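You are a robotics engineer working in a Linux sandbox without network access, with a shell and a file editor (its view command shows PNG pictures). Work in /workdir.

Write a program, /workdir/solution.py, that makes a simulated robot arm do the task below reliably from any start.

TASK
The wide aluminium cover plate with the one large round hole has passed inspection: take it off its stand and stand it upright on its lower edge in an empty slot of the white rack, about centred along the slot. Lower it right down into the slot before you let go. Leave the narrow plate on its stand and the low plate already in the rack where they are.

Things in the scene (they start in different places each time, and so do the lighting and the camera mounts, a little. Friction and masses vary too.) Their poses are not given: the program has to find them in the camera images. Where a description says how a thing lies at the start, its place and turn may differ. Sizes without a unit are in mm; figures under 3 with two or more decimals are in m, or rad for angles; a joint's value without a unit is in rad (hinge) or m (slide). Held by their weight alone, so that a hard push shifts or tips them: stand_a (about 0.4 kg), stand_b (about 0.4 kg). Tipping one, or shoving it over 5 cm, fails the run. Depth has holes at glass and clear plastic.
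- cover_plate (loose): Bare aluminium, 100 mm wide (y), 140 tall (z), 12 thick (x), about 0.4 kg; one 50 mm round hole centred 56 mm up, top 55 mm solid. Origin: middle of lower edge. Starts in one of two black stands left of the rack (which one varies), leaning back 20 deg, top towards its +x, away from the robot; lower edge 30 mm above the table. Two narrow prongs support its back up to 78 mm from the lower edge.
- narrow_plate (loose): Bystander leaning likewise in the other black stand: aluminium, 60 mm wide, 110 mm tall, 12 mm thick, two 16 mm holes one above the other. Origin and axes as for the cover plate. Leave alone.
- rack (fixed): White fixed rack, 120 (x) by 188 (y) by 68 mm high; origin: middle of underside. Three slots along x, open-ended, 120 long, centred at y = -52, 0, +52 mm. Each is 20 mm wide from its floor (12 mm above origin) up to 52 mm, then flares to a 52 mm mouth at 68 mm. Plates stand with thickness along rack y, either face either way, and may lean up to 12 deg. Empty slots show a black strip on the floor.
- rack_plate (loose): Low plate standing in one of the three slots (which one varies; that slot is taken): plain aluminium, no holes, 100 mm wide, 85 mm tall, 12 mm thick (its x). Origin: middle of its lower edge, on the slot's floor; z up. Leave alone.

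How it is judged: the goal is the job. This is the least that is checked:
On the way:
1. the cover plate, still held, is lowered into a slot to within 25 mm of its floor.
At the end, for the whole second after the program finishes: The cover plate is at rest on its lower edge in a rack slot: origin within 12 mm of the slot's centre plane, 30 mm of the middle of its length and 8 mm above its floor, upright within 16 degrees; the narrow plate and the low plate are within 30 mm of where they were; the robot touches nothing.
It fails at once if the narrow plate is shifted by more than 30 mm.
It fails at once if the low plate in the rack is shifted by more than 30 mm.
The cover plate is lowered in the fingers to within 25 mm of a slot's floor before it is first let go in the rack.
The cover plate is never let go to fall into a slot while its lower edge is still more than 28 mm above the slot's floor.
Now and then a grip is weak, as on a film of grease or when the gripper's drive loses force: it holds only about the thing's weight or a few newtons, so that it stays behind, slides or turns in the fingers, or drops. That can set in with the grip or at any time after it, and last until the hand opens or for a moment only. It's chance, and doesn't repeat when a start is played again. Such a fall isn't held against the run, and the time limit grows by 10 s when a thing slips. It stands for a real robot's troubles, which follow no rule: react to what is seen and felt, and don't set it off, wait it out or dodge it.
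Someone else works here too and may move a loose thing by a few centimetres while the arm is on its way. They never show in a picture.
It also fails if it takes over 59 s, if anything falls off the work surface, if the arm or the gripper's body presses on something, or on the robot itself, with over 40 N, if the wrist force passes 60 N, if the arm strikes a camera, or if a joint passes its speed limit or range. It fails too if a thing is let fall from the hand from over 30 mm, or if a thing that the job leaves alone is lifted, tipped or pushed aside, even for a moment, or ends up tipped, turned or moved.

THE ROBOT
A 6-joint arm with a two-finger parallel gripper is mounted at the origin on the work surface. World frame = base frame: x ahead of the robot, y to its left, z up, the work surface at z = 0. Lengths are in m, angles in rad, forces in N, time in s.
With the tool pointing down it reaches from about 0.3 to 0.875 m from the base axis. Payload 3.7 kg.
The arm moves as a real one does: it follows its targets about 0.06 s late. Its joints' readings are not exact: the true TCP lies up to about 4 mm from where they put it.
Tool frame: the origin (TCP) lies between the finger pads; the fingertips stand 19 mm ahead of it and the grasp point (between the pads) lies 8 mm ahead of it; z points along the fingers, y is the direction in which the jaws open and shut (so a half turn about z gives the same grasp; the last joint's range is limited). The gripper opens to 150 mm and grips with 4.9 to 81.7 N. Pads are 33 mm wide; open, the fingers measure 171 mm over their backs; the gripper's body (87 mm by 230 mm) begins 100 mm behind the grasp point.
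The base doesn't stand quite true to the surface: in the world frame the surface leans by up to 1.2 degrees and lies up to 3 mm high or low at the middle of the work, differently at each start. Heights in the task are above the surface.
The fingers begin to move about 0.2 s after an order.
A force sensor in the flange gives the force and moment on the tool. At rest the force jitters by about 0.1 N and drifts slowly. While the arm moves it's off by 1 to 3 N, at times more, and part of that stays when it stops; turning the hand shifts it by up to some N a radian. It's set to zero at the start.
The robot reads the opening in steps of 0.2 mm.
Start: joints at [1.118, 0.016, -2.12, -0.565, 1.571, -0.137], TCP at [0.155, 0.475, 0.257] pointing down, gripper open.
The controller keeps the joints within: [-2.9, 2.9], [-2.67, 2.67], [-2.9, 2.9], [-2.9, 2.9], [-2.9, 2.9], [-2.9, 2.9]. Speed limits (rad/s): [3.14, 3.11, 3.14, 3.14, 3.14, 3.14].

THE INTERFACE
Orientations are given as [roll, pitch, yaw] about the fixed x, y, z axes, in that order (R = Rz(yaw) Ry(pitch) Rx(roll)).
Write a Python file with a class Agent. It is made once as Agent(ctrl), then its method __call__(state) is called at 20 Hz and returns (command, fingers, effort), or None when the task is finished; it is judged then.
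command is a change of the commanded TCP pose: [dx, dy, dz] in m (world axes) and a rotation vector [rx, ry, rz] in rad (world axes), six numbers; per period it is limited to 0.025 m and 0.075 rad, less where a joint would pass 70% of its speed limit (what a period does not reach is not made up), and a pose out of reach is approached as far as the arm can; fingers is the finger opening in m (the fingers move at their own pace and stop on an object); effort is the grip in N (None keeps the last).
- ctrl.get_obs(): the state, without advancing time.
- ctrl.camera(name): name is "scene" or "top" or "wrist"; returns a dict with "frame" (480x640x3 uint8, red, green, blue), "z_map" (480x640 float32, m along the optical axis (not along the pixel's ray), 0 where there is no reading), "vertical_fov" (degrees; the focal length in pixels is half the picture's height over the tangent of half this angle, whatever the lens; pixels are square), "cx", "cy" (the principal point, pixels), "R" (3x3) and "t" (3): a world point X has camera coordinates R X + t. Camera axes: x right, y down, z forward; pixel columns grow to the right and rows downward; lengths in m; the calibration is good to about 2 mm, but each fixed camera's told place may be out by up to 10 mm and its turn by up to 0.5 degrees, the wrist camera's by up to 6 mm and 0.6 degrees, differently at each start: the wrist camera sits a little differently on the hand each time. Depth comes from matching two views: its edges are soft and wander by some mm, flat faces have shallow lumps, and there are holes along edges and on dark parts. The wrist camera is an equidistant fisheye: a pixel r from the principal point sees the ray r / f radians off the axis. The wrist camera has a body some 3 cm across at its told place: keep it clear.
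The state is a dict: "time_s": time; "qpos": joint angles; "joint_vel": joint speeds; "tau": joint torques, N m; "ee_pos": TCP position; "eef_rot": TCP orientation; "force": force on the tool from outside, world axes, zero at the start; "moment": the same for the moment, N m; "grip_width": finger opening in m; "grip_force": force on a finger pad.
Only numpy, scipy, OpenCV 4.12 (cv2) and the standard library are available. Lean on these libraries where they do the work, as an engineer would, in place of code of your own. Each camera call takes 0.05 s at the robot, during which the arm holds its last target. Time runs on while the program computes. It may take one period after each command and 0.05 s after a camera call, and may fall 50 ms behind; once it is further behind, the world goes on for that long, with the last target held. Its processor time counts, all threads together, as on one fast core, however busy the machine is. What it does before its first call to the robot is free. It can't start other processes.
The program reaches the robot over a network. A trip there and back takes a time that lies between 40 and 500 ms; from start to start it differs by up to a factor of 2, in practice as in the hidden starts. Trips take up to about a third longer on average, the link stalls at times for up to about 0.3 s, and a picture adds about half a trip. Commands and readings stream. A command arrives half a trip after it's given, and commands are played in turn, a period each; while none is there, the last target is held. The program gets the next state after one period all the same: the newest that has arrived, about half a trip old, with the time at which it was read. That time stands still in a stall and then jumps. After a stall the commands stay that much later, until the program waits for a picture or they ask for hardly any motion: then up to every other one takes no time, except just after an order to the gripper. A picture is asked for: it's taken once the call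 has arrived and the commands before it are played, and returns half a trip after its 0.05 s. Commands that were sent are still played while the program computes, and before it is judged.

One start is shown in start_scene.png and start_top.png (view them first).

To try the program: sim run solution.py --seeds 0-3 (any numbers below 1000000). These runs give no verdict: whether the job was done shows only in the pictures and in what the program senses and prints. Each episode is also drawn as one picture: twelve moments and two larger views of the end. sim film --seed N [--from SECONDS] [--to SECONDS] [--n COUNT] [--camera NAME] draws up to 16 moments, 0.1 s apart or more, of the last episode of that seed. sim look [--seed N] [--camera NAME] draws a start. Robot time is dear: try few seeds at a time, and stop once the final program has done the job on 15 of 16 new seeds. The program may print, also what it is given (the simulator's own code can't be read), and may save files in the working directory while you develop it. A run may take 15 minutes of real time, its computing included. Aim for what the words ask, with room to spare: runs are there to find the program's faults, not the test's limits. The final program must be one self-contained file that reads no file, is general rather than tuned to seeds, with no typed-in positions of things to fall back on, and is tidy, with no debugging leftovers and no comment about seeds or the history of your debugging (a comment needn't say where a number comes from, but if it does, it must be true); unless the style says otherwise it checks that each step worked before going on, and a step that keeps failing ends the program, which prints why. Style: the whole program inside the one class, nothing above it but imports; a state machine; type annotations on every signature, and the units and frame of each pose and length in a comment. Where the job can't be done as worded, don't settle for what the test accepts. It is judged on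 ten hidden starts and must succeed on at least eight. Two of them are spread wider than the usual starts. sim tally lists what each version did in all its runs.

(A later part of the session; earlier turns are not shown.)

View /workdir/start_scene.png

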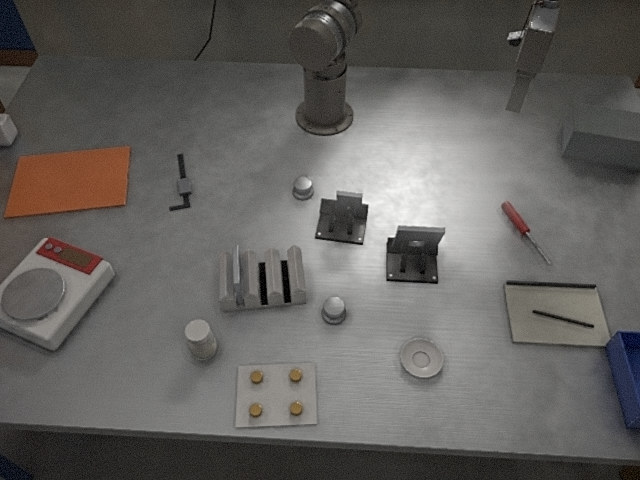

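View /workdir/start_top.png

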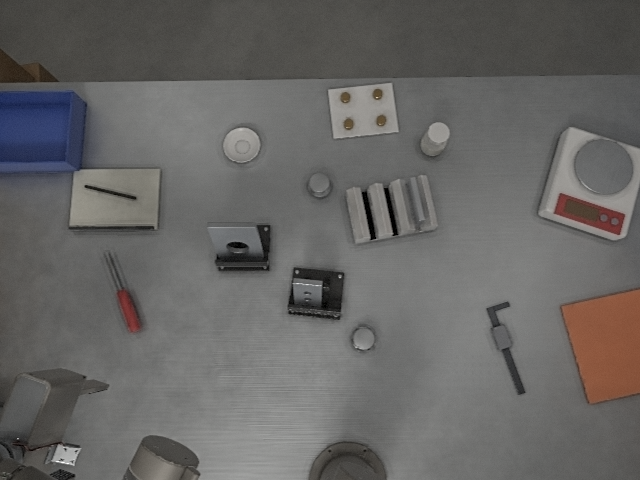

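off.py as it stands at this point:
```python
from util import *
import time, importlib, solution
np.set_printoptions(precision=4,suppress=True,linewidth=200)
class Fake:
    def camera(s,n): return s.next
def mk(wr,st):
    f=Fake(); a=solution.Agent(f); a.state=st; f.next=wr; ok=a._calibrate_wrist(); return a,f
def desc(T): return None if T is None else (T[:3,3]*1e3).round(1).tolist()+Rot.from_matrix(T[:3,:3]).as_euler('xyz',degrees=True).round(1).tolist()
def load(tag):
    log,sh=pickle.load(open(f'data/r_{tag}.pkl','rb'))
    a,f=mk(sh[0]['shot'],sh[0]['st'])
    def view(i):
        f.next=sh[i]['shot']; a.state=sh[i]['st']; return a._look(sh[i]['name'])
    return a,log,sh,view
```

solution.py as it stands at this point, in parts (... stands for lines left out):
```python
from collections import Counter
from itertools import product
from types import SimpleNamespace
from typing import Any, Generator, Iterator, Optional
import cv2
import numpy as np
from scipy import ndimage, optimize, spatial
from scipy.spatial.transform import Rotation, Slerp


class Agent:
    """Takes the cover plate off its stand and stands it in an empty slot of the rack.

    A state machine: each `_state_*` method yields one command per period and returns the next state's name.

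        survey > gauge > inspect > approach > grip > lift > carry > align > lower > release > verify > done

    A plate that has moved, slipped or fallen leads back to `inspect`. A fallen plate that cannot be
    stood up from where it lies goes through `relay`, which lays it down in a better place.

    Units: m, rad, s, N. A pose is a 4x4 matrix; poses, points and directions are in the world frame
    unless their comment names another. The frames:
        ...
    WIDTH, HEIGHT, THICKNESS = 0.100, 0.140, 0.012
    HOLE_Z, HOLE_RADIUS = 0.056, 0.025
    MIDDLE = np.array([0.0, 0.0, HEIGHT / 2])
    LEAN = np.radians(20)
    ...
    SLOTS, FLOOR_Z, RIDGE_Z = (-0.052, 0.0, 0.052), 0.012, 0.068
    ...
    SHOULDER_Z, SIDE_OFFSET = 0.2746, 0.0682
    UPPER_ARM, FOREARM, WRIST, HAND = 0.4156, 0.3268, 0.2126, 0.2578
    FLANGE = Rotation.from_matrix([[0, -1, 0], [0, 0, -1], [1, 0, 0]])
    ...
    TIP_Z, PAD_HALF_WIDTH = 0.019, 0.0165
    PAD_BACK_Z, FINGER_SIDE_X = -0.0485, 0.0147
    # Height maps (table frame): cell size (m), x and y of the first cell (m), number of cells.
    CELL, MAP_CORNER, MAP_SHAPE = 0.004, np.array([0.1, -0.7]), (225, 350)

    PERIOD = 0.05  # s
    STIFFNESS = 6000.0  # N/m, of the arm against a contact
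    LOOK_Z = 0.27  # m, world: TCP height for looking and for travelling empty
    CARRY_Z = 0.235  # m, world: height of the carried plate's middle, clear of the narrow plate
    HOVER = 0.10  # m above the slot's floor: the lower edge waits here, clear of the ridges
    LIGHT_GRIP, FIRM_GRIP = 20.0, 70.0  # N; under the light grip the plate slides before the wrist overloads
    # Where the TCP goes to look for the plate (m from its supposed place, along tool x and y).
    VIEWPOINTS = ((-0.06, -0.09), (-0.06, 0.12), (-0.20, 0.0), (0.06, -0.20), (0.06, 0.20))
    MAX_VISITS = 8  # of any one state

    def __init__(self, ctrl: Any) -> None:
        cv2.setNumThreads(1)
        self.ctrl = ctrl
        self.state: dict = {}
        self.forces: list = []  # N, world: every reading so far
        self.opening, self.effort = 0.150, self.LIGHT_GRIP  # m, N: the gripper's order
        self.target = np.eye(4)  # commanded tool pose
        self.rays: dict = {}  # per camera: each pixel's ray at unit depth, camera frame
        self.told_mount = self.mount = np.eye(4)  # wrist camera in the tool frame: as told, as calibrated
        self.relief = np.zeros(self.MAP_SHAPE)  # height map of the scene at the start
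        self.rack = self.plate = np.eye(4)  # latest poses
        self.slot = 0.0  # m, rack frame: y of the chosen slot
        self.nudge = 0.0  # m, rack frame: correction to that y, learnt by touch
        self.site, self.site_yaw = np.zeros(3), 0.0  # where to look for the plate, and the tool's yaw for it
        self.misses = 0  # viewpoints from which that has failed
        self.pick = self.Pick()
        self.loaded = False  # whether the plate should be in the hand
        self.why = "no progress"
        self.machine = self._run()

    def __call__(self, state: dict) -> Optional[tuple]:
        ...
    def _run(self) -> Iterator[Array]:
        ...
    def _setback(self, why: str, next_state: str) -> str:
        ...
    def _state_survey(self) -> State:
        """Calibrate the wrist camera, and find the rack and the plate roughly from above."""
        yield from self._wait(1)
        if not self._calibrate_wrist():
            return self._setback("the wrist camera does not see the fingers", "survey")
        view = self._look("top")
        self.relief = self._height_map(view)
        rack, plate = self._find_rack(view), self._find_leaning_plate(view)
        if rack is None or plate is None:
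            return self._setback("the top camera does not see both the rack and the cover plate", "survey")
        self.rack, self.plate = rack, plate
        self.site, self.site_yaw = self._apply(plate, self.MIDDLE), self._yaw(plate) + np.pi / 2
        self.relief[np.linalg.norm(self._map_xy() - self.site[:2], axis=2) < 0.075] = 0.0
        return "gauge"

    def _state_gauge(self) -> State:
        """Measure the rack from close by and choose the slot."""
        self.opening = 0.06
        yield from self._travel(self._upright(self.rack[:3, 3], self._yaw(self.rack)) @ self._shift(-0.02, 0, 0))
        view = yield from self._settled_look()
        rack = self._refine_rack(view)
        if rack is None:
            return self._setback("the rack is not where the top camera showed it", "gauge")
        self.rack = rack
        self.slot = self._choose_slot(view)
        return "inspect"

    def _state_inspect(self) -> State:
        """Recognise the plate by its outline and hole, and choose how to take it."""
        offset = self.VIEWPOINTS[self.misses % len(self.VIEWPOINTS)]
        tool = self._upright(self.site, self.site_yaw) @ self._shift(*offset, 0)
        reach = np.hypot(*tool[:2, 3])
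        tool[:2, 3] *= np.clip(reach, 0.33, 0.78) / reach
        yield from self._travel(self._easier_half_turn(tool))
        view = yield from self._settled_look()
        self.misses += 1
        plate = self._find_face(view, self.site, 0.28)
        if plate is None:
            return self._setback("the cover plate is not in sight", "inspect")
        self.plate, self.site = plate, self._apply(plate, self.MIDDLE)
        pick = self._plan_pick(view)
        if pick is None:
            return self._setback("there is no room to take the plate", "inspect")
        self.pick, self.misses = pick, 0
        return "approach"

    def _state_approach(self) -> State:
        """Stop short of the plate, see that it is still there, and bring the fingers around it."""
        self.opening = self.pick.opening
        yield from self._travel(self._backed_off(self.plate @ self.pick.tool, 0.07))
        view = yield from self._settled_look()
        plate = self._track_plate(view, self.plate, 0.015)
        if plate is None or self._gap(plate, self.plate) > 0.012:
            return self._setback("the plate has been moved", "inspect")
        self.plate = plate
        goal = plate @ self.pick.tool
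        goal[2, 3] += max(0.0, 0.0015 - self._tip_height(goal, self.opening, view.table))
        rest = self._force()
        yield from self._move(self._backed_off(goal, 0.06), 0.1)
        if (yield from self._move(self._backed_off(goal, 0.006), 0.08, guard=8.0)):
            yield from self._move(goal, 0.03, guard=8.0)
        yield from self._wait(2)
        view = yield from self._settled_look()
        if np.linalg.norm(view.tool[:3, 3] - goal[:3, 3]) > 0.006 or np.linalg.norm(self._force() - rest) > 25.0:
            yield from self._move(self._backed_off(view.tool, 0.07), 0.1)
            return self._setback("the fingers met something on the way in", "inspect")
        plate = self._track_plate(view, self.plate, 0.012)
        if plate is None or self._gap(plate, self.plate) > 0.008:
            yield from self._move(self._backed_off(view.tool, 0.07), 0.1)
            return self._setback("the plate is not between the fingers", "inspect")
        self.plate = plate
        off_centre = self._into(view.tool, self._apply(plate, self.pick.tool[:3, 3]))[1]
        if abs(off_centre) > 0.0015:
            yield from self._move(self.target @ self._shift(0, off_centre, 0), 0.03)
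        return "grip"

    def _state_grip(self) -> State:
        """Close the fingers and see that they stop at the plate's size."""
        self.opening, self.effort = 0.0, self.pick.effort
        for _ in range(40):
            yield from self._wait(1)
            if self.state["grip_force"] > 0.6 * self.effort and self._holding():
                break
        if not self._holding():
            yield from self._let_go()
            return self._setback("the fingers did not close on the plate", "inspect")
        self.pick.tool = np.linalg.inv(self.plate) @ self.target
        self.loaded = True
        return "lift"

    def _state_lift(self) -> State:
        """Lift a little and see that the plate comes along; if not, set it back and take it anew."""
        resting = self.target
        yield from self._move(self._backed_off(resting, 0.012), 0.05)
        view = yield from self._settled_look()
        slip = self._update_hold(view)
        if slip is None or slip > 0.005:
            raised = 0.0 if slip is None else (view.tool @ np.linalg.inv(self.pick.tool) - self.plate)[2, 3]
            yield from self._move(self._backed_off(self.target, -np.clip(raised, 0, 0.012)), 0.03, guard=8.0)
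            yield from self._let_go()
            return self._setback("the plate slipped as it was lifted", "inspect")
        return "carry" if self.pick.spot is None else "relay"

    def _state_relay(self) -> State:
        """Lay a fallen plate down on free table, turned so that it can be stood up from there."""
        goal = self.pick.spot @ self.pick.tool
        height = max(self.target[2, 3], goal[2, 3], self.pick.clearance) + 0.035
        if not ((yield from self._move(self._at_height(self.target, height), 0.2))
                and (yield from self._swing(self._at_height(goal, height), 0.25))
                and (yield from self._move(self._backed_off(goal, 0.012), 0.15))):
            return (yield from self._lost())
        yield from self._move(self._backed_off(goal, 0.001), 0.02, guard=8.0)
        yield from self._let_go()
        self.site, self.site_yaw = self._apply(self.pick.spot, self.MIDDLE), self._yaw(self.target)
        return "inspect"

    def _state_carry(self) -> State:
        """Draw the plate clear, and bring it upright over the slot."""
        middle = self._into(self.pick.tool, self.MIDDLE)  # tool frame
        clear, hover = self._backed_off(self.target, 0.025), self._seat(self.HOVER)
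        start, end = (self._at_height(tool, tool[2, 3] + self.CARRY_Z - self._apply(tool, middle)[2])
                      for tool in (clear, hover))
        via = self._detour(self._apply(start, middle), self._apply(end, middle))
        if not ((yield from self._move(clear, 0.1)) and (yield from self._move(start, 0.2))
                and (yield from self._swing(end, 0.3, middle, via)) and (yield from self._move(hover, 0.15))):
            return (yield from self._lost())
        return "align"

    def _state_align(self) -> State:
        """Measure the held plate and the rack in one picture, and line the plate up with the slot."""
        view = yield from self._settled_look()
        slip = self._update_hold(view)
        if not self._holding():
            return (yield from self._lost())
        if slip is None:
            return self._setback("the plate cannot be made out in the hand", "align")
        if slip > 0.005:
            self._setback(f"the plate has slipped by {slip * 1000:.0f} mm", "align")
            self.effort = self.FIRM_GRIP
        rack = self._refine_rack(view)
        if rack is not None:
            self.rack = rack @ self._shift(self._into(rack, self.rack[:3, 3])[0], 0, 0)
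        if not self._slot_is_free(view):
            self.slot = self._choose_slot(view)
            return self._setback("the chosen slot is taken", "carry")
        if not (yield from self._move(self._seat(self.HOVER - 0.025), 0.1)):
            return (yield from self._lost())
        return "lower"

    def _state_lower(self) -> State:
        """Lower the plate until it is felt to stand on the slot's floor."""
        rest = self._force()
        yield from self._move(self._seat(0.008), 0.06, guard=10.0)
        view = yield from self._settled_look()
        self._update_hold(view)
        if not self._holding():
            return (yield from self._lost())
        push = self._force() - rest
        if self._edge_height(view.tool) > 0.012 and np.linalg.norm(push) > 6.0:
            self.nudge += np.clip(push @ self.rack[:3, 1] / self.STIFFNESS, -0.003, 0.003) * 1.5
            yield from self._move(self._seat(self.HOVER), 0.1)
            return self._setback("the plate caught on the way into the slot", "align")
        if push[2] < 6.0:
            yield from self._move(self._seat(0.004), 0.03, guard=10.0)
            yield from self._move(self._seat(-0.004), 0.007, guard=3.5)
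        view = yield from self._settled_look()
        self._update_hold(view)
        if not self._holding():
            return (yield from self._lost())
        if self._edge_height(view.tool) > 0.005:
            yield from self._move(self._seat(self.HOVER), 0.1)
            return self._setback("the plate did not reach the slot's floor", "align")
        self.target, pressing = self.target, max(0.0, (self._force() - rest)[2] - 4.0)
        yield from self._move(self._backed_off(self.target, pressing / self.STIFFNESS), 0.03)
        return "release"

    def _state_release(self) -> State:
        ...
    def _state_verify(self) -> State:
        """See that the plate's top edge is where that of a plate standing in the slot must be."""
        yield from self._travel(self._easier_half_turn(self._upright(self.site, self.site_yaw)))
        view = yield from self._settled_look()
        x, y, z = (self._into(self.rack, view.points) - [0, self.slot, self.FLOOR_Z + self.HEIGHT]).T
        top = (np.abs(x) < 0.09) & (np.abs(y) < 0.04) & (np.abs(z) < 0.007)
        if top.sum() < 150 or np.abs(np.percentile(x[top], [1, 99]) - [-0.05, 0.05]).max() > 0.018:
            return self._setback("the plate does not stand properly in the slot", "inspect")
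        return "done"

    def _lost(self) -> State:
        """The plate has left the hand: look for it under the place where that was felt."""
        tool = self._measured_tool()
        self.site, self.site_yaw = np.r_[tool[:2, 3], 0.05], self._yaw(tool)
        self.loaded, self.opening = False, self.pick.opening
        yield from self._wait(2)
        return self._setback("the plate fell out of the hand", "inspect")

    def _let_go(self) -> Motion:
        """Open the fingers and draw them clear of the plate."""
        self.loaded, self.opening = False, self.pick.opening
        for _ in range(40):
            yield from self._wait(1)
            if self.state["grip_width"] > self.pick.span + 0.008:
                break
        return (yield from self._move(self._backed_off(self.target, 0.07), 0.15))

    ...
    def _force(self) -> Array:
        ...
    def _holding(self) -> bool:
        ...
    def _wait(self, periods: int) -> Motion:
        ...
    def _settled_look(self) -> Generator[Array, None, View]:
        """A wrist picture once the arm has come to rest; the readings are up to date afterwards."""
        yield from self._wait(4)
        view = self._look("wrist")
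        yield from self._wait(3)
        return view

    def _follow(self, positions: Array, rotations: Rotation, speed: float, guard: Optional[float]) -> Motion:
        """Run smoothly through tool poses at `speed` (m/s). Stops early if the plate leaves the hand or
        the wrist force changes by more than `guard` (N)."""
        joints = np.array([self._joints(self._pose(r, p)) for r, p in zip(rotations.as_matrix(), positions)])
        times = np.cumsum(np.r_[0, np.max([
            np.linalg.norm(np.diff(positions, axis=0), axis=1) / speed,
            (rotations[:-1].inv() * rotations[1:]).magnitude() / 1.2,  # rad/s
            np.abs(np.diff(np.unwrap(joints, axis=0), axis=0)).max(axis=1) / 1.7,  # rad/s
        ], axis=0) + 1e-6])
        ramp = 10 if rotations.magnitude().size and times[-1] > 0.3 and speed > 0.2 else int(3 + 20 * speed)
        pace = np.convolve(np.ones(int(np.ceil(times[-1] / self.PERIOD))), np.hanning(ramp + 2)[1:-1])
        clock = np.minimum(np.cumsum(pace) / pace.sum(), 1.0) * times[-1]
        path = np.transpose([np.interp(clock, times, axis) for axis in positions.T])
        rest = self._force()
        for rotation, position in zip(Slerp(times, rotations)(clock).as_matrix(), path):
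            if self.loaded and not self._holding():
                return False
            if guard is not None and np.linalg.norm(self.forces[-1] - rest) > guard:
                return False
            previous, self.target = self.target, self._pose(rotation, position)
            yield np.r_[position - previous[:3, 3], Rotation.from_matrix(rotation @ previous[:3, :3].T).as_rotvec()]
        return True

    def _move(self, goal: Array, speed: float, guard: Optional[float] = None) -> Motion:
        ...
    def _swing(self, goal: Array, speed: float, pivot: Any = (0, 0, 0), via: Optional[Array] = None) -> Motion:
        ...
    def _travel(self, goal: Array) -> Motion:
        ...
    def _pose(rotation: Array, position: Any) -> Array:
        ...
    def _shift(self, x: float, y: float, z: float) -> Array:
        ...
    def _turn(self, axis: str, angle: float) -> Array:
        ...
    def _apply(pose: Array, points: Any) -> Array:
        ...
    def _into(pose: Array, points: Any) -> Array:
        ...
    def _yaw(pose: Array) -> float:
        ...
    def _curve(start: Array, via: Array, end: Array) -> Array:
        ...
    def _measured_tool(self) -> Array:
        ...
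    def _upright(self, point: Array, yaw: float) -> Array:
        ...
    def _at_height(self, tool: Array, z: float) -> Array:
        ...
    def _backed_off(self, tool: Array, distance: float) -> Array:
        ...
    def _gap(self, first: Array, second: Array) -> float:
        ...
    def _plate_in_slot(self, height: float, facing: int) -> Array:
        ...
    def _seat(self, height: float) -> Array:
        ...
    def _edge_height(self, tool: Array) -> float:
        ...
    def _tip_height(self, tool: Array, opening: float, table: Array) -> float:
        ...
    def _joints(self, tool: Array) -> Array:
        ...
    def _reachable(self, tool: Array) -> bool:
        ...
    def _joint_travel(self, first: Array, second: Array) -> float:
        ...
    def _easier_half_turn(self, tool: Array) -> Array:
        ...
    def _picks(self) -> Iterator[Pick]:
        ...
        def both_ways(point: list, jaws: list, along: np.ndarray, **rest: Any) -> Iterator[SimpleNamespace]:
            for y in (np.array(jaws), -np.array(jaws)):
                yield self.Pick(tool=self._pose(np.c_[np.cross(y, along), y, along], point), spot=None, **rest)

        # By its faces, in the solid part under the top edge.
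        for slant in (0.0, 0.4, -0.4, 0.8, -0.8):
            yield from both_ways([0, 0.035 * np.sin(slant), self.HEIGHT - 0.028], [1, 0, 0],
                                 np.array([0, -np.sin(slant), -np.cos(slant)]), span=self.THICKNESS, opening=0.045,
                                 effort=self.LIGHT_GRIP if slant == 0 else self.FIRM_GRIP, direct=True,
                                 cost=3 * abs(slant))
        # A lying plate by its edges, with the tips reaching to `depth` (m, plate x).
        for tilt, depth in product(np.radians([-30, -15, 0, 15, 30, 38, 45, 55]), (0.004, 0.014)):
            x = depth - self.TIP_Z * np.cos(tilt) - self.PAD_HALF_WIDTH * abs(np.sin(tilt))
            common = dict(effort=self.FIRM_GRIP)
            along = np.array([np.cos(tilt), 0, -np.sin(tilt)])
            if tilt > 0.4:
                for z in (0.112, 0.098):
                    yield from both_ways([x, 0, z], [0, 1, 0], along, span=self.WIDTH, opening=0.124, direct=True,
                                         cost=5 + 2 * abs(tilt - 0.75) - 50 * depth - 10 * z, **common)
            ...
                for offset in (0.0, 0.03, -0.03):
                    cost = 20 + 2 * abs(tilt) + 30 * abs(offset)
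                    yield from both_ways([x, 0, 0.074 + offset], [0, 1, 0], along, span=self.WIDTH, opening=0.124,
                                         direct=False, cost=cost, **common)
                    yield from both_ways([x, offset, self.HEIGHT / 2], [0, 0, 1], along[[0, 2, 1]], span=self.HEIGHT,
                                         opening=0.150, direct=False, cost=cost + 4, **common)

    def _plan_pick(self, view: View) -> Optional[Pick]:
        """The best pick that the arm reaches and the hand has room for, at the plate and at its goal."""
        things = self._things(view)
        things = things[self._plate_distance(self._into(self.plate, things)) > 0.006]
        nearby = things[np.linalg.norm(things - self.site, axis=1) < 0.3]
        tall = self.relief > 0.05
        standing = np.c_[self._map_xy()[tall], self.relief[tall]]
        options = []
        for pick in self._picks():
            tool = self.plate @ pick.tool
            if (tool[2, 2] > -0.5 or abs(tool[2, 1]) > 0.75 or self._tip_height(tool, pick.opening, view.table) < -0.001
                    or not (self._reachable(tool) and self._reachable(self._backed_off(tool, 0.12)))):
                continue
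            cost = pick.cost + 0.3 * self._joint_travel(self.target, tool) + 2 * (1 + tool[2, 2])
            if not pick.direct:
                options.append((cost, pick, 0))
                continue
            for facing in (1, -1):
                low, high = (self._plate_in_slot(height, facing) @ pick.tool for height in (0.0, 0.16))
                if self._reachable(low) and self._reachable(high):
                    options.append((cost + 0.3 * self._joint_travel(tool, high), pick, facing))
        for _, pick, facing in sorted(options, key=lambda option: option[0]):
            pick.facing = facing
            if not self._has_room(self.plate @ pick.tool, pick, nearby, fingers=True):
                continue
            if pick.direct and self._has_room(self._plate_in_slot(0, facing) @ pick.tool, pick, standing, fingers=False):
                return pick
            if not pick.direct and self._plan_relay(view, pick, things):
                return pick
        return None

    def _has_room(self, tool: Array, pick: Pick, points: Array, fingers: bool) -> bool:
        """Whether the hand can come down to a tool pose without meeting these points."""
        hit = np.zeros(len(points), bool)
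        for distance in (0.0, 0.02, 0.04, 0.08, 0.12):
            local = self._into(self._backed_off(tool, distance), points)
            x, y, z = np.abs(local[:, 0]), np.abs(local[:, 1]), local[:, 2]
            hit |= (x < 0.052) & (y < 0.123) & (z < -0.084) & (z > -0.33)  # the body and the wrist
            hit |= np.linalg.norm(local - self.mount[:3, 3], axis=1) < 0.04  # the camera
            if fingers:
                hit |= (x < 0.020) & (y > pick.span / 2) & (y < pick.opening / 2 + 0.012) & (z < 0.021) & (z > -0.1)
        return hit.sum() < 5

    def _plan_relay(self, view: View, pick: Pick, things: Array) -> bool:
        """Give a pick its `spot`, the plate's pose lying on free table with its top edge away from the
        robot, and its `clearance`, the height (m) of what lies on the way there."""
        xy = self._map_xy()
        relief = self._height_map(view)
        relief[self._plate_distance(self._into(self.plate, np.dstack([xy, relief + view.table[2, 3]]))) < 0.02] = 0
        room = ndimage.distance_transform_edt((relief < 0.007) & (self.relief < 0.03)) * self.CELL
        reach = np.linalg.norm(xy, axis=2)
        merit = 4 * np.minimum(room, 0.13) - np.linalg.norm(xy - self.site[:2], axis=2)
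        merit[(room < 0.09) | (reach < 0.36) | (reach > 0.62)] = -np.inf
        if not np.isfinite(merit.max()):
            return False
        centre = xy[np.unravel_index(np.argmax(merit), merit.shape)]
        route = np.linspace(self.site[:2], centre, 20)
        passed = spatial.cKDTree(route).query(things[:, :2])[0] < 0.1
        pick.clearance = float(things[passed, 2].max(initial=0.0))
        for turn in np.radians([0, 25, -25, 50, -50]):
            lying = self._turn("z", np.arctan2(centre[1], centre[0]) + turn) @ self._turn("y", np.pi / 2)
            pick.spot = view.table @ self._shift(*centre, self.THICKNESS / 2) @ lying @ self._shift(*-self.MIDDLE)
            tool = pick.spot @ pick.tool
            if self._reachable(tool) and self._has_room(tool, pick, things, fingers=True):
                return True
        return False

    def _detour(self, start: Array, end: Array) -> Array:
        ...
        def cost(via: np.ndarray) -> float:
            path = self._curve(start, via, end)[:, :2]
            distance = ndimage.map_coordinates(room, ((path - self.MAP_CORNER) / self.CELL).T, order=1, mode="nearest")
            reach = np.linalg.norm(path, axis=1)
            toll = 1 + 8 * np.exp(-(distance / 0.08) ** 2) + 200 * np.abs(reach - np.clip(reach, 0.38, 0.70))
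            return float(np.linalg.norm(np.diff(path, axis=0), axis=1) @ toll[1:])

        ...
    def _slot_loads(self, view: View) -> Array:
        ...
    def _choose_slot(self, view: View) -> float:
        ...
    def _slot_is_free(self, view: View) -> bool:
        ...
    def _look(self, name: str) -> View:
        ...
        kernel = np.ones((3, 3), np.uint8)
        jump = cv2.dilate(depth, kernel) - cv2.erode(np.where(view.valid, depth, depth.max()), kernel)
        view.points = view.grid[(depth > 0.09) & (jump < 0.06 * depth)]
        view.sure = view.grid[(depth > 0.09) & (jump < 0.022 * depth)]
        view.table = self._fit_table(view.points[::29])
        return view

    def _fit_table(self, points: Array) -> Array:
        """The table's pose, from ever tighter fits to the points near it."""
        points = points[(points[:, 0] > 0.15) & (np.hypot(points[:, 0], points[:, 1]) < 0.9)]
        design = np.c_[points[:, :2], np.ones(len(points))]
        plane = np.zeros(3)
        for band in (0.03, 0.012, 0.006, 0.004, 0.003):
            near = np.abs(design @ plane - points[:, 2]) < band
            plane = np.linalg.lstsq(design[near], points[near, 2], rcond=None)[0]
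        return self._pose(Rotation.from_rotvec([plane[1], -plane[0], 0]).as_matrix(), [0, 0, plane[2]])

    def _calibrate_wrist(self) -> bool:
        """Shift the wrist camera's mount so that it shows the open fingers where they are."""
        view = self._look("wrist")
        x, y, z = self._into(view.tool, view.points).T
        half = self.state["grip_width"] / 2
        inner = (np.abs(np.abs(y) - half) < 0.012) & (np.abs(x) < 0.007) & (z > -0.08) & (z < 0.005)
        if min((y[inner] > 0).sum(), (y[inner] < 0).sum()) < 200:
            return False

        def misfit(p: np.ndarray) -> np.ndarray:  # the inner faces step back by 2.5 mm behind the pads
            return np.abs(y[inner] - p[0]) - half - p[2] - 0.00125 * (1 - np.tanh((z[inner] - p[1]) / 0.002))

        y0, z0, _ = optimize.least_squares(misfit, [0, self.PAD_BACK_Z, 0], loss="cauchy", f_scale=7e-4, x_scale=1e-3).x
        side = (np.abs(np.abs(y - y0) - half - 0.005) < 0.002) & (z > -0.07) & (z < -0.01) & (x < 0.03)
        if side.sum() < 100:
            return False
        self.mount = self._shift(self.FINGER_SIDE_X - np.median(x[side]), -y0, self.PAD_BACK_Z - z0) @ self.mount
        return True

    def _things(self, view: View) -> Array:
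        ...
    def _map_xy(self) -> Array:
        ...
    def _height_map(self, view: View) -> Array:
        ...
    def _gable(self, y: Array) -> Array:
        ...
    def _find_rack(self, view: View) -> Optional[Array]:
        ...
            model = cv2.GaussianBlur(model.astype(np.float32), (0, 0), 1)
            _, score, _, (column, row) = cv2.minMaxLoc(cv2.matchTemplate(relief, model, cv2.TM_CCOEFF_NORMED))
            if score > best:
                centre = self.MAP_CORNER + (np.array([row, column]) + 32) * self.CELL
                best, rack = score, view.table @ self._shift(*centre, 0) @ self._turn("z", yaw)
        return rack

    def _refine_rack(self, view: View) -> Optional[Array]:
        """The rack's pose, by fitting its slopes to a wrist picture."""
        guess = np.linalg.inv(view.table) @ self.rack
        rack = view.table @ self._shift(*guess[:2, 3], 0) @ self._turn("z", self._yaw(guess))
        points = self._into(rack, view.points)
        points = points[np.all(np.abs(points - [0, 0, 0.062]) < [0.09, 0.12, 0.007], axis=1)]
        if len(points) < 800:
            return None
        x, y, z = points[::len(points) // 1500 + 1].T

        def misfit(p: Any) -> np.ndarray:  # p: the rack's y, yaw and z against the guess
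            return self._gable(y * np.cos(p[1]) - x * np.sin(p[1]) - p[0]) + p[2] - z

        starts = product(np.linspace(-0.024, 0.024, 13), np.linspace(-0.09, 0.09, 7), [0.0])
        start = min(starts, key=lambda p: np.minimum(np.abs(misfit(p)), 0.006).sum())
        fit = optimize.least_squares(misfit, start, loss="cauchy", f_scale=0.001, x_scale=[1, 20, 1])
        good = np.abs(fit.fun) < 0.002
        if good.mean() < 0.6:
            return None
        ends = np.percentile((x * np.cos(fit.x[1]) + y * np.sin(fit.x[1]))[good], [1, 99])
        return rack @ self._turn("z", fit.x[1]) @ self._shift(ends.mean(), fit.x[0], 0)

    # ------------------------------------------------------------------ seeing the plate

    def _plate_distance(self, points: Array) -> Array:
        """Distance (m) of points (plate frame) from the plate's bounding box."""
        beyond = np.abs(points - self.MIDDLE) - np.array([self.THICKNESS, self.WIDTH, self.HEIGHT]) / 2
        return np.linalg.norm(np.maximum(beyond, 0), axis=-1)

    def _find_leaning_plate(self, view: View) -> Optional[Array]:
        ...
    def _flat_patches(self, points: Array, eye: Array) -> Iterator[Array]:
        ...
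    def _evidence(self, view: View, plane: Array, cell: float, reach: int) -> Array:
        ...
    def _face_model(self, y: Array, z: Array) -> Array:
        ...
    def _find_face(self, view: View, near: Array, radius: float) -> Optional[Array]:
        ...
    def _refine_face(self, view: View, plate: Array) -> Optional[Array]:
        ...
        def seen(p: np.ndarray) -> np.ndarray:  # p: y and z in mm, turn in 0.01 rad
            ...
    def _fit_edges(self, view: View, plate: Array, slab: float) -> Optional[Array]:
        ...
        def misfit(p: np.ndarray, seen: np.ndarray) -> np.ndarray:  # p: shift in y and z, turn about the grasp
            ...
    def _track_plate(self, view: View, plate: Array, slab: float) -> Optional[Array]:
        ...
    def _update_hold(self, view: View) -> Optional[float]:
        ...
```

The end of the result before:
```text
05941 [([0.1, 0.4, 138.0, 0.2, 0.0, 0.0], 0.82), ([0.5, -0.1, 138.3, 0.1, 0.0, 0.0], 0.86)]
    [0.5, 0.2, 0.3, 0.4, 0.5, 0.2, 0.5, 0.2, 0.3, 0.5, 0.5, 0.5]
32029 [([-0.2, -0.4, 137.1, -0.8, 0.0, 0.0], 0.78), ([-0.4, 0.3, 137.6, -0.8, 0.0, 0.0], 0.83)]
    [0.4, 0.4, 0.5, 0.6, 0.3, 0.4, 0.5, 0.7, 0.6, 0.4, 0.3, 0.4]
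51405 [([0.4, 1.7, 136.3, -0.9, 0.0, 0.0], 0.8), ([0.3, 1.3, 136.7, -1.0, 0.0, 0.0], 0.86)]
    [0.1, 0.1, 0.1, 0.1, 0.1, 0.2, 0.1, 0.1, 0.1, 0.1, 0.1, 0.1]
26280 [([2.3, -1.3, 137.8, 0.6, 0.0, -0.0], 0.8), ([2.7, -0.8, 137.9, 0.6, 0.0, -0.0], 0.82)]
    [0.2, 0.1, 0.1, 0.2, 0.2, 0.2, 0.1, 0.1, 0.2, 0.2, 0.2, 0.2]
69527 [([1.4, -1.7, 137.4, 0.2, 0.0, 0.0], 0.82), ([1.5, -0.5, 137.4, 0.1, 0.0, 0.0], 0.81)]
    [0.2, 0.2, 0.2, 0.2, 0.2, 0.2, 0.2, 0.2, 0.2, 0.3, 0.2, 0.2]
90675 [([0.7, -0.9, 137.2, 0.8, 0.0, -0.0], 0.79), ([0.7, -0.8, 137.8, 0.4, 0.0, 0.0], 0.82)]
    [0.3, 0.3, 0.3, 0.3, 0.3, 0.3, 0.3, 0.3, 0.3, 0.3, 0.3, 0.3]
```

```bash
cd /workdir; cat > droptail.py <<'E'


Logged=Agent
class Agent(Logged):
    n=0; at=None
    def __call__(s,st):
        r=Logged.__call__(s,st)
        if r is None: return r
        if s.cur=='carry' or s.n:
            s.n+=1
            if s.at is None:
                s.at=int(np.random.default_rng(int(abs(s.shots[1]['shot']['t'][0])*1e7)+SALT).integers(LO,HI)); print('dropat',s.at)
            if s.at<=s.n<s.at+5: return r[0],0.02,r[2]
        return r
E
(cat solution.py devtail.py; echo "SALT,LO,HI=0,30,55"; cat droptail.py) > drop.py; sim run drop.py --seeds 8-9
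```

```text
seed 8: stopped at 69.00 s: out of time (69.0 s, 0.39 s of it while the program computed)
  peaks (forces smoothed over 0.04 s; joint_speed as a share of its limit): {'wrist_N': 5.83, 'joint_speed': 0.47}
  printed:
    [0.0 survey #0] [0.0 gauge #2] [4.5 inspect #3] [7.1 approach #4] [11.6 grip #6] [12.4 lift #6] [13.8 carry #7] dropat 33
    16.3 s: the plate fell out of the hand
    [16.3 inspect #7] [18.3 approach #8] [24.6 grip #10] [25.4 lift #10] [26.9 relay #11] [32.8 inspect #11] [35.3 approach #12] [43.0 grip #14] [43.8 lift #14] 46.9 s: the plate slipped as it was lifted
    [46.9 inspect #15] [51.9 approach #16] [59.5 grip #18] [60.4 lift #18] 63.6 s: the plate slipped as it was lifted
    [63.6 inspect #19] [68.5 approach #20] 
seed 9: stopped at 59.00 s: out of time (59.0 s, 1.27 s of it while the program computed)
  peaks (forces smoothed over 0.04 s; joint_speed as a share of its limit): {'wrist_N': 5.29, 'joint_speed': 0.52}
  printed:
    [0.0 survey #0] [0.0 gauge #2] [4.4 inspect #3] [6.9 approach #4] [11.4 grip #6] [12.3 lift #6] [13.6 carry #7] dropat 42
    16.4 s: the plate fell out of the hand
    [16.4 inspect #7] 18.3 s: the cover plate is not in sight
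    [18.3 inspect #8] 20.7 s: the cover plate is not in sight
    [20.7 inspect #9] [23.0 approach #10] [28.8 grip #12] [29.5 lift #12] [30.9 relay #13] [36.5 inspect #13] [39.2 approach #14] [45.6 grip #16] [46.4 lift #16] 49.4 s: the plate slipped as it was lifted
    [49.4 inspect #17] [53.0 approach #18] 
seed 8 drawn, picture: /workdir/pics/film_16_8.png
seed 9 drawn, picture: /workdir/pics/film_16_9.png
2 run
```

View /workdir/pics/film_16_8.png

```bash
cd /workdir; sim film --seed 8 --from 42 --to 47 --n 12 --camera wrist; sim film --seed 9 --from 15.5 --to 19 --n 8 --camera scene
```

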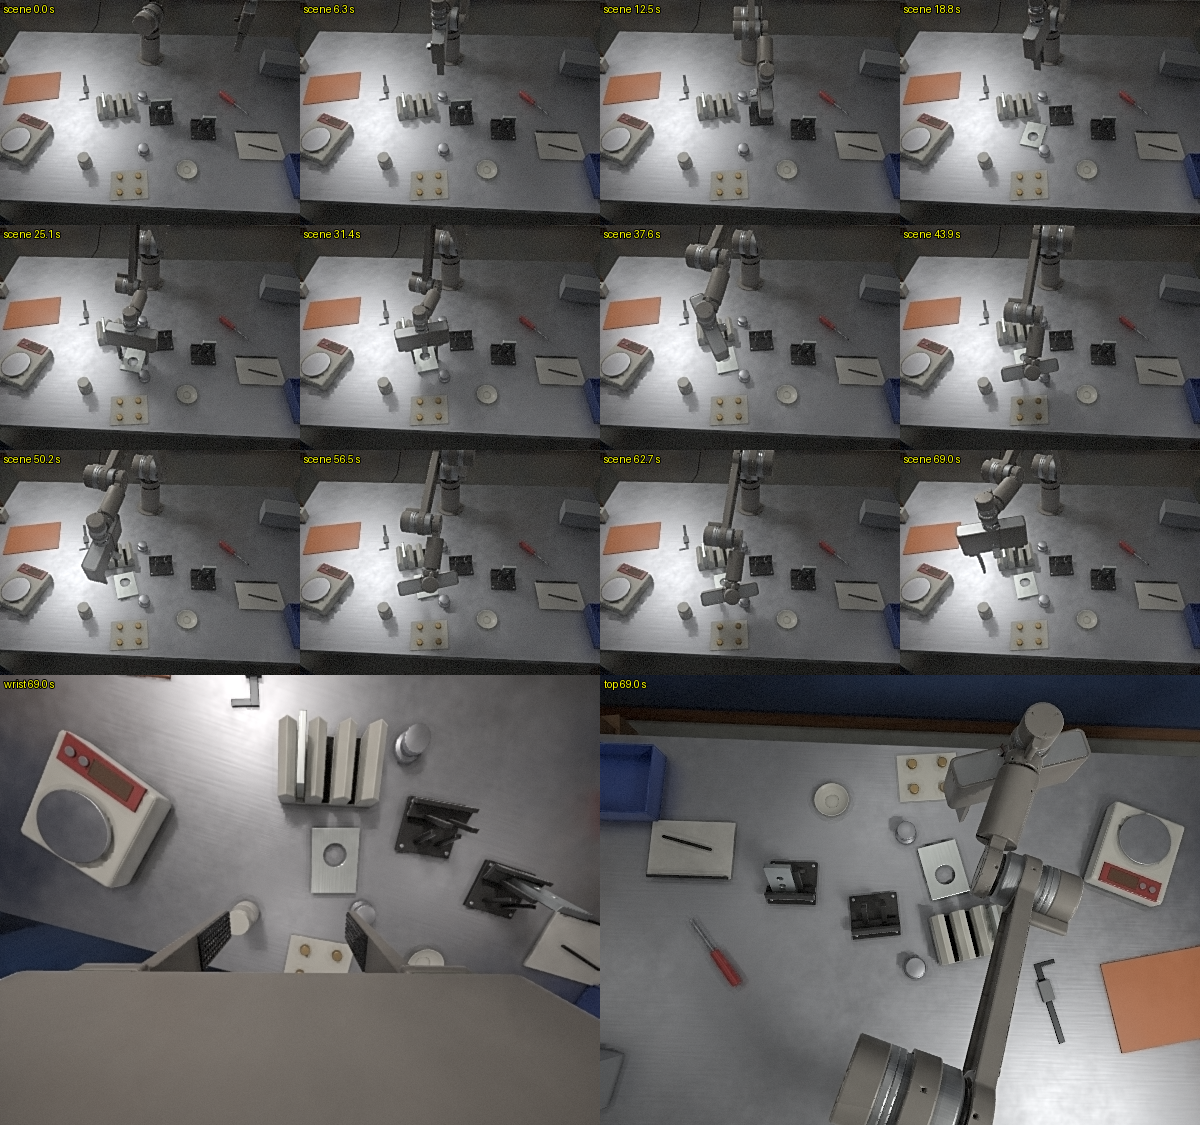

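```text
picture: /workdir/pics/part_0_8.png
picture: /workdir/pics/part_1_9.png
```

View /workdir/pics/part_0_8.png

View /workdir/pics/part_1_9.png

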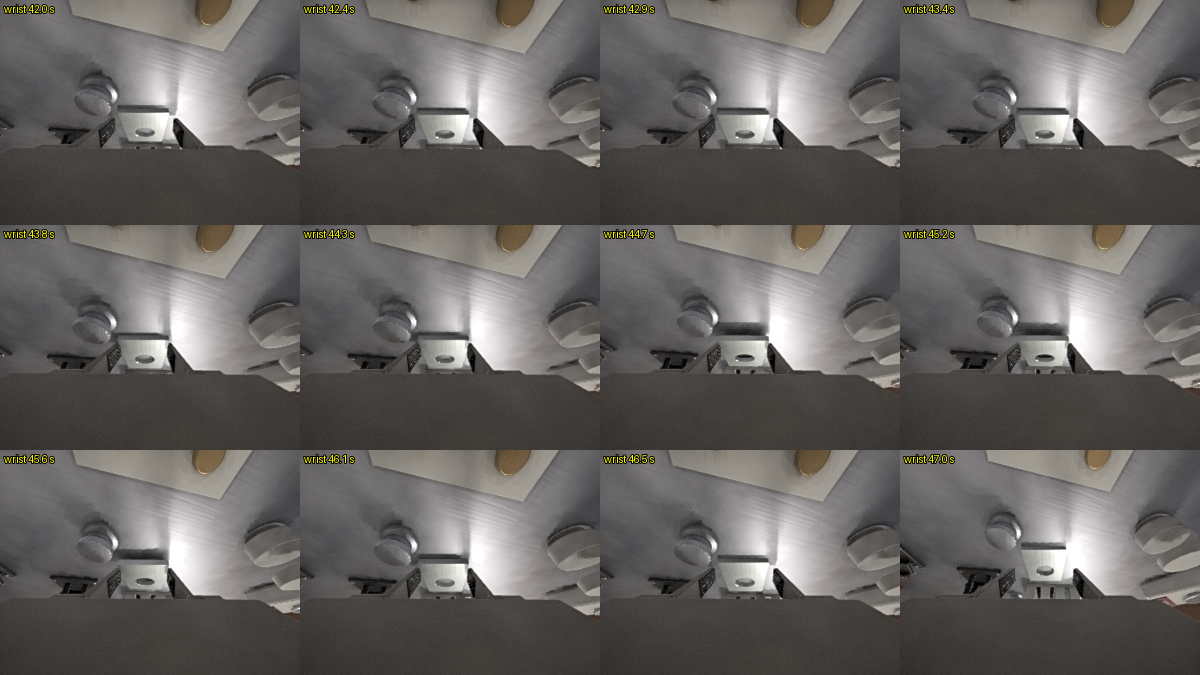

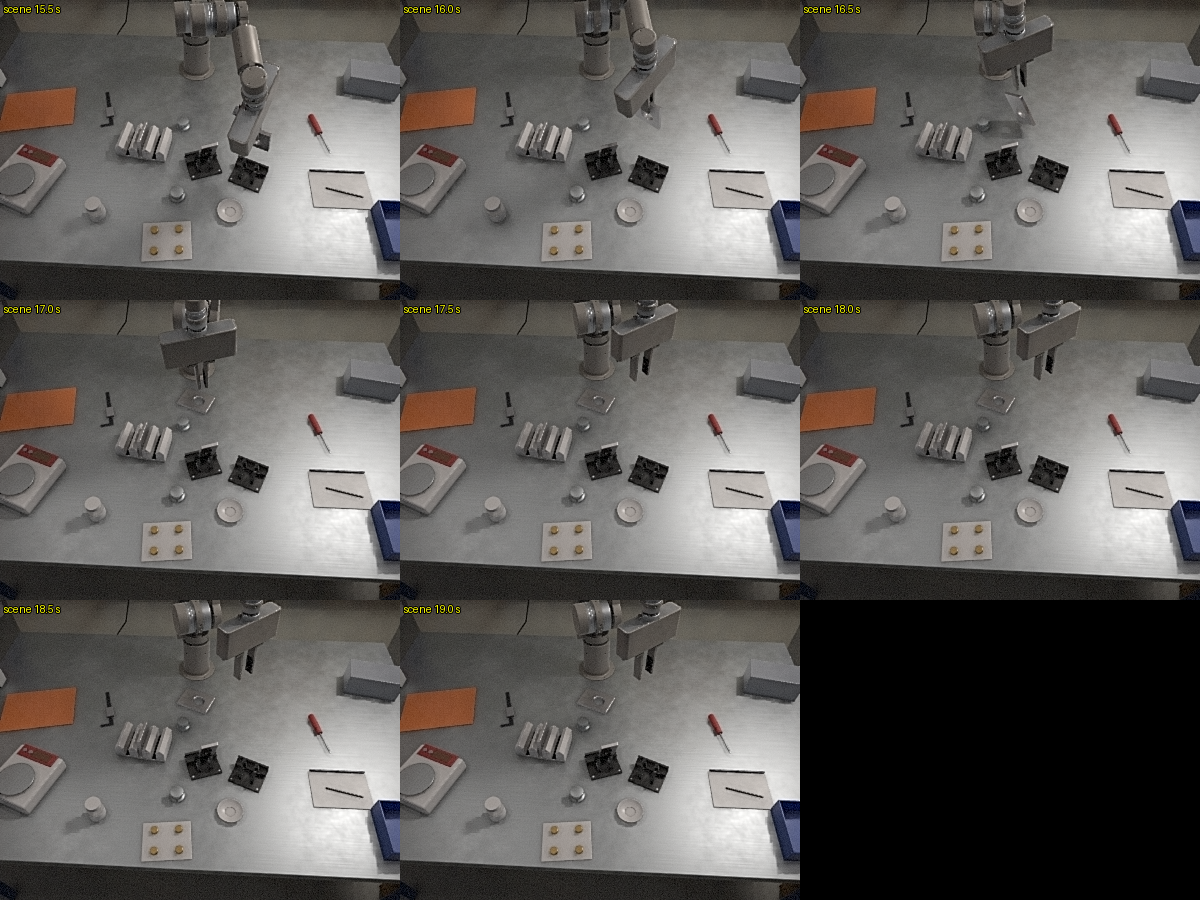

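```bash
cd /workdir; python3 - <<'E'
s=open('solution.py').read()
def rep(a,b,n=1):
    global s
    assert s.count(a)==n,(a,s.count(a))
    s=s.replace(a,b)
def between(a,b,new):
    global s
    i=s.index(a); j=s.index(b,i); s=s[:i]+new+s[j:]
rep("survey > gauge > inspect","survey > inspect")
between('''        self.rack, self.plate = rack, plate
''','    def _state_inspect','''        self.rack, self.plate = rack, plate
        self.slot = self._choose_slot(view)
        self.site, self.site_yaw = self._apply(plate, self.MIDDLE), self._yaw(plate) + np.pi / 2
        self.relief[np.linalg.norm(self._map_xy() - self.site[:2], axis=2) < 0.075] = 0.0
        self.opening = 0.06
        return "inspect"

''')
between('''        view = yield from self._settled_look()
        self.misses += 1''','    def _state_approach','''        self.overview = yield from self._settled_look()
        self.misses += 1
        plate = self._find_face(self.overview, self.site, 0.3)
        if plate is None:
            return self._setback("the cover plate is not in sight", "inspect")
        self.plate = plate
        self.things = self._things(self.overview)
        self.things = self.things[self._plate_distance(self._into(plate, self.things)) > 0.006]
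        self._refine_rack(self.overview)
        return "plan"

    def _state_plan(self) -> State:
        """Choose how to take the plate."""
        yield from self._wait(1)
        self.site = self._apply(self.plate, self.MIDDLE)
        pick = self._plan_pick()
        if pick is None:
            return self._setback("there is no room to take the plate", "inspect")
        self.pick, self.misses = pick, 0
        return "approach"

''')
rep('"""Recognise the plate by its outline and hole, and choose how to take it."""','"""Recognise the plate by its outline and its hole."""')
rep("survey > inspect > approach","survey > inspect > plan > approach")
rep('''        self.site, self.site_yaw = self._apply(self.pick.spot, self.MIDDLE), self._yaw(self.target)
        return "inspect"''','''        self.plate, self.site_yaw = self.pick.spot, self._yaw(self.target)
        return "plan"''')
rep('''        rack = self._refine_rack(view)
        if rack is not None:
            self.rack = rack @ self._shift(self._into(rack, self.rack[:3, 3])[0], 0, 0)
''','''        self._refine_rack(view)
        if not self.rack_is_measured:
            return self._setback("the wrist camera cannot make out the rack", "align")
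''')
rep('''        self.slot = 0.0  #''','''        self.rack_is_measured = False  # by the wrist camera
        self.overview = self.View()  # the wrist picture in which the plate was last recognised
        self.things = np.zeros((0, 3))  # the points of everything else in that picture
        self.slot = 0.0  #''')
rep('''        yield from self._travel(self._easier_half_turn(self._upright(self.site, self.site_yaw)))
        view = yield from self._settled_look()
        x, y, z = (self._into(self.rack, view.points) - [0, self.slot, self.FLOOR_Z + self.HEIGHT]).T
''','''        view = yield from self._settled_look()
        points = view.points[np.abs(self._into(view.tool, view.points)[:, 1]) < self.opening / 2 + 0.02]
        x, y, z = (self._into(self.rack, points) - [0, self.slot, self.FLOOR_Z + self.HEIGHT]).T
''')
rep('''        points = view.points[np.abs(self._into(view.tool, view.points)[:, 1]) < self.opening / 2 + 0.02]
        x, y, z = (self._into(self.rack, points) -''','''        x, y, z = (self._into(self.rack, view.points) -''')
rep('''        return (yield from self._move(self._backed_off(self.target, 0.07), 0.15))
''','''        return (yield from self._move(self._backed_off(self.target, distance), 0.2))
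''')
rep('''    def _let_go(self) -> Motion:
        """Open the fingers and draw them clear of the plate."""''','''    def _let_go(self, distance: float = 0.07) -> Motion:
        """Open the fingers and draw them away from the plate by `distance` (m)."""''')
rep('''        yield from self._let_go()
        self.site = self._apply(self.rack''','''        """Let go and rise until the fingertips are well above the plate's top edge."""
        yield from self._let_go(self.HEIGHT - self.pick.tool[2, 3] + 0.06)
        self.site = self._apply(self.rack''')
rep('''        view = self._look("wrist")
        yield from self._wait(3)''','''        view = self._look("wrist")
        yield from self._wait(2)''')
rep('''                for z in (0.112, 0.098):
                    yield from both_ways([x, 0, z], [0, 1, 0], along, span=self.WIDTH, opening=0.124, direct=True,
                                         cost=5 + 2 * abs(tilt - 0.75) - 50 * depth - 10 * z, **common)''','''                yield from both_ways([x, 0, 0.082], [0, 1, 0], along, span=self.WIDTH, opening=0.124, direct=True,
                                     cost=5 + 2 * abs(tilt - 0.75) - 50 * depth, **common)''')
between("    def _plan_pick","        tall = self.relief > 0.05",'''    def _plan_pick(self) -> Optional[Pick]:
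        """The best pick that the arm reaches and the hand has room for, at the plate and at its goal."""
        view = self.overview
        nearby = self.things[np.linalg.norm(self.things - self.site, axis=1) < 0.3]
''')
rep("tall = self.relief > 0.05","tall = self.relief > self.RIDGE_Z + 0.012")
rep("standing, fingers=False)","standing)")
rep(", fingers=True)",")",2)
rep(", points: Array, fingers: bool)",", points: Array)")
rep('''            if fingers:
                hit |= (x < 0.020) & (y > pick.span / 2) & (y < pick.opening / 2 + 0.012) & (z < 0.021) & (z > -0.1)
''','''            hit |= (x < 0.020) & (y > pick.span / 2) & (y < pick.opening / 2 + 0.012) & (z < 0.021) & (z > -0.1)
''')
rep("self._plan_relay(view, pick, things)","self._plan_relay(pick)")
rep("def _plan_relay(self, view: View, pick: Pick, things: Array)","def _plan_relay(self, pick: Pick)")
rep('''        xy = self._map_xy()
        relief = self._height_map(view)''','''        view, things, xy = self.overview, self.things, self._map_xy()
        relief = self._height_map(view)''')
rep("cost = pick.cost + 0.3 * self._joint_travel","cost = pick.cost + 0.6 * self._joint_travel")
rep("cost + 0.3 * self._joint_travel(tool, high)","cost + 0.6 * self._joint_travel(tool, high)")
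rep("np.clip(reach, 0.38, 0.70)","np.clip(reach, 0.42, 0.66)")
rep("self._swing(end, 0.3, middle, via)","self._swing(end, 0.25, middle, via)")
rep("HOVER = 0.10 ","HOVER = 0.11 ")
rep("self._seat(self.HOVER - 0.025), 0.1","self._seat(self.HOVER - 0.035), 0.1")
rep('''    def _refine_rack(self, view: View) -> Optional[Array]:
        """The rack's pose, by fitting its slopes to a wrist picture."""''','''    def _refine_rack(self, view: View) -> None:
        """Improve the rack's pose by fitting its slopes to a wrist picture, if that shows enough of it."""''')
rep('''        if len(points) < 800:
            return None
''','''        if len(points) < 2000:
            return
''')
between("        starts = product(np.linspace(-0.024, 0.024, 13), np.linspace(-0.09","    # ------------------------------------------------------------------ seeing the plate",'''        starts = product(np.linspace(-0.032, 0.032, 17), np.linspace(-0.09, 0.09, 7), [0.0])
        start = min(starts, key=lambda p: np.minimum(np.abs(misfit(p)), 0.006).mean() + 0.01 * abs(p[0]))
        fit = optimize.least_squares(misfit, start, loss="cauchy", f_scale=0.001, x_scale=[1, 20, 1])
        good = np.abs(fit.fun) < 0.002
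        ends = np.percentile((x * np.cos(fit.x[1]) + y * np.sin(fit.x[1]))[good], [1, 99]) if good.any() else [0, 0]
        self.dbg = (len(points), good.mean(), fit.x, ends, np.ptp(y[good]))
        if good.mean() > 0.6 and 0.100 < np.ptp(ends) < 0.130 and np.ptp(y[good]) > 0.07:
            self.rack = rack @ self._turn("z", fit.x[1]) @ self._shift(np.mean(ends), fit.x[0], 0)
            self.rack_is_measured = True

''')
rep('''        ramp = 10 if rotations.magnitude().size and times[-1] > 0.3 and speed > 0.2 else int(3 + 20 * speed)
''','''        ramp = int(np.clip(times[-1] / self.PERIOD / 2, 3, 4 + 16 * speed))  # periods
''')
rep("self.target, pressing = self.target, max(0.0, (self._force() - rest)[2] - 4.0)","pressing = max(0.0, (self._force() - rest)[2] - 4.0)")
open('solution.py','w').write(s)
t=open('devtail.py').read()
t=t.replace("if r is None:\n","if r is None or (st['time_s']>getattr(s,'due',58)):\n            s.due=getattr(s,'due',58)+10\n")
open('devtail.py','w').write(t)
E
cat > t8.py <<'E'
from off import *
for tag in ('05941','32029','51405','26280','69527','90675'):
    a,log,sh,view=load(tag)
    v=view(1); a.relief=a._height_map(v); a.rack=a._find_rack(v); r0=a.rack; print(tag,a._slot_loads(v),desc(r0))
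    for i,s in enumerate(sh):
        if s['cur'] in('gauge','inspect','align'):
            a.rack=r0; a.dbg=None; v=view(i); a._refine_rack(v); print('   ',s['cur'],desc(a.rack),a.dbg,a._slot_loads(v))
E
python3 t8.py
```

```text
05941 [284   0   0] [464.0, -208.0, 2.9, -0.1, 0.8, 4.0]
    gauge [461.9, -205.5, 4.5, 0.4, 0.8, 4.1] (9712, np.float64(0.872478386167147), array([ 0.0026,  0.0009, -0.    ]), array([-0.0574,  0.0535]), np.float64(0.18141667348818036)) [1201    0    0]
    inspect [464.0, -208.0, 2.9, -0.1, 0.8, 4.0] None [0 0 0]
    align [462.5, -205.9, 4.6, 0.4, 0.8, 4.5] (8793, np.float64(0.8553888130968622), array([0.0023, 0.0087, 0.0002]), array([-0.0575,  0.0548]), np.float64(0.18274403321237342)) [1722    0    3]
32029 [220   0   0] [584.0, -216.0, -7.7, 1.0, -0.0, 4.0]
    gauge [587.7, -219.7, -2.6, 0.9, -0.2, 1.4] (8996, np.float64(0.8666666666666667), array([-0.0037, -0.0459,  0.0001]), array([-0.0526,  0.0598]), np.float64(0.18323309841125235)) [1089    0    1]
    inspect [584.0, -216.0, -7.7, 1.0, -0.0, 4.0] None [0 0 0]
    inspect [584.0, -216.0, -7.7, 1.0, -0.0, 4.0] None [0 0 0]
    align [588.9, -219.9, -2.3, 0.9, -0.2, 1.4] (8404, np.float64(0.8351177730192719), array([-0.004 , -0.0461,  0.0001]), array([-0.0509,  0.0604]), np.float64(0.18429044666257732)) [1682    0    0]
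51405 [291   0   0] [492.0, -312.0, -4.5, 0.8, -0.3, -4.0]
    gauge [482.1, -316.7, -1.1, 0.5, -0.3, -5.9] (8924, np.float64(0.8313172043010753), array([-0.0057, -0.0336, -0.0003]), array([-0.0654,  0.0467]), np.float64(0.1849041383612775)) [1050    0    0]
    inspect [492.0, -312.0, -4.5, 0.8, -0.3, -4.0] None [0 0 0]
    align [482.7, -316.6, -1.0, 0.5, -0.3, -6.1] (8787, np.float64(0.8464163822525598), array([-0.0055, -0.0369, -0.0001]), array([-0.065 ,  0.0477]), np.float64(0.18215823368050682)) [1655    0    4]
26280 [ 0  0 60] [611.9, -152.0, 7.7, 0.3, -1.0, -16.0]
    gauge [610.4, -147.1, 4.7, 1.0, -1.0, -17.5] (9157, np.float64(0.8456837280366692), array([ 0.0042, -0.0253, -0.0005]), array([-0.0585,  0.0525]), np.float64(0.1834708273708598)) [   1    0 1241]
    inspect [611.9, -152.0, 7.7, 0.3, -1.0, -16.0] None [0 0 0]
    align [610.6, -147.7, 4.9, 1.0, -1.0, -17.3] (8171, np.float64(0.8230543318649045), array([ 0.0036, -0.0229, -0.0005]), array([-0.0593,  0.0543]), np.float64(0.182737768033958)) [   0    0 1710]
69527 [  0   0 227] [551.9, -252.0, 2.3, -0.1, 0.9, 8.0]
    gauge [555.5, -255.8, 8.4, -0.1, 0.7, 7.1] (9363, np.float64(0.8310911808669657), array([-0.0042, -0.0165, -0.0005]), array([-0.053 ,  0.0589]), np.float64(0.1808531860788439)) [   0    0 1245]
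    inspect [551.9, -252.0, 2.3, -0.1, 0.9, 8.0] None [0 0 0]
    align [556.5, -256.1, 8.5, -0.1, 0.7, 6.9] (7884, np.float64(0.8143074581430746), array([-0.0046, -0.0193, -0.0003]), array([-0.0519,  0.0599]), np.float64(0.18280089390411713)) [   0    0 1669]
90675 [201   0   0] [679.9, -192.1, -0.4, 0.9, -0.8, -8.0]
    gauge [680.4, -195.5, 2.5, 0.9, -0.3, -9.8] (9243, np.float64(0.8395155185465556), array([-0.0033, -0.0315, -0.    ]), array([-0.0547,  0.0568]), np.float64(0.18296749087712116)) [1181    0    0]
    inspect [679.9, -192.1, -0.4, 0.9, -0.8, -8.0] None [0 0 0]
    align [681.4, -196.1, 3.0, 0.9, -0.3, -9.7] (8893, np.float64(0.8644639244774106), array([-0.0037, -0.0297,  0.0002]), array([-0.0548,  0.0591]), np.float64(0.1822943924100196)) [1796    0    4]
```

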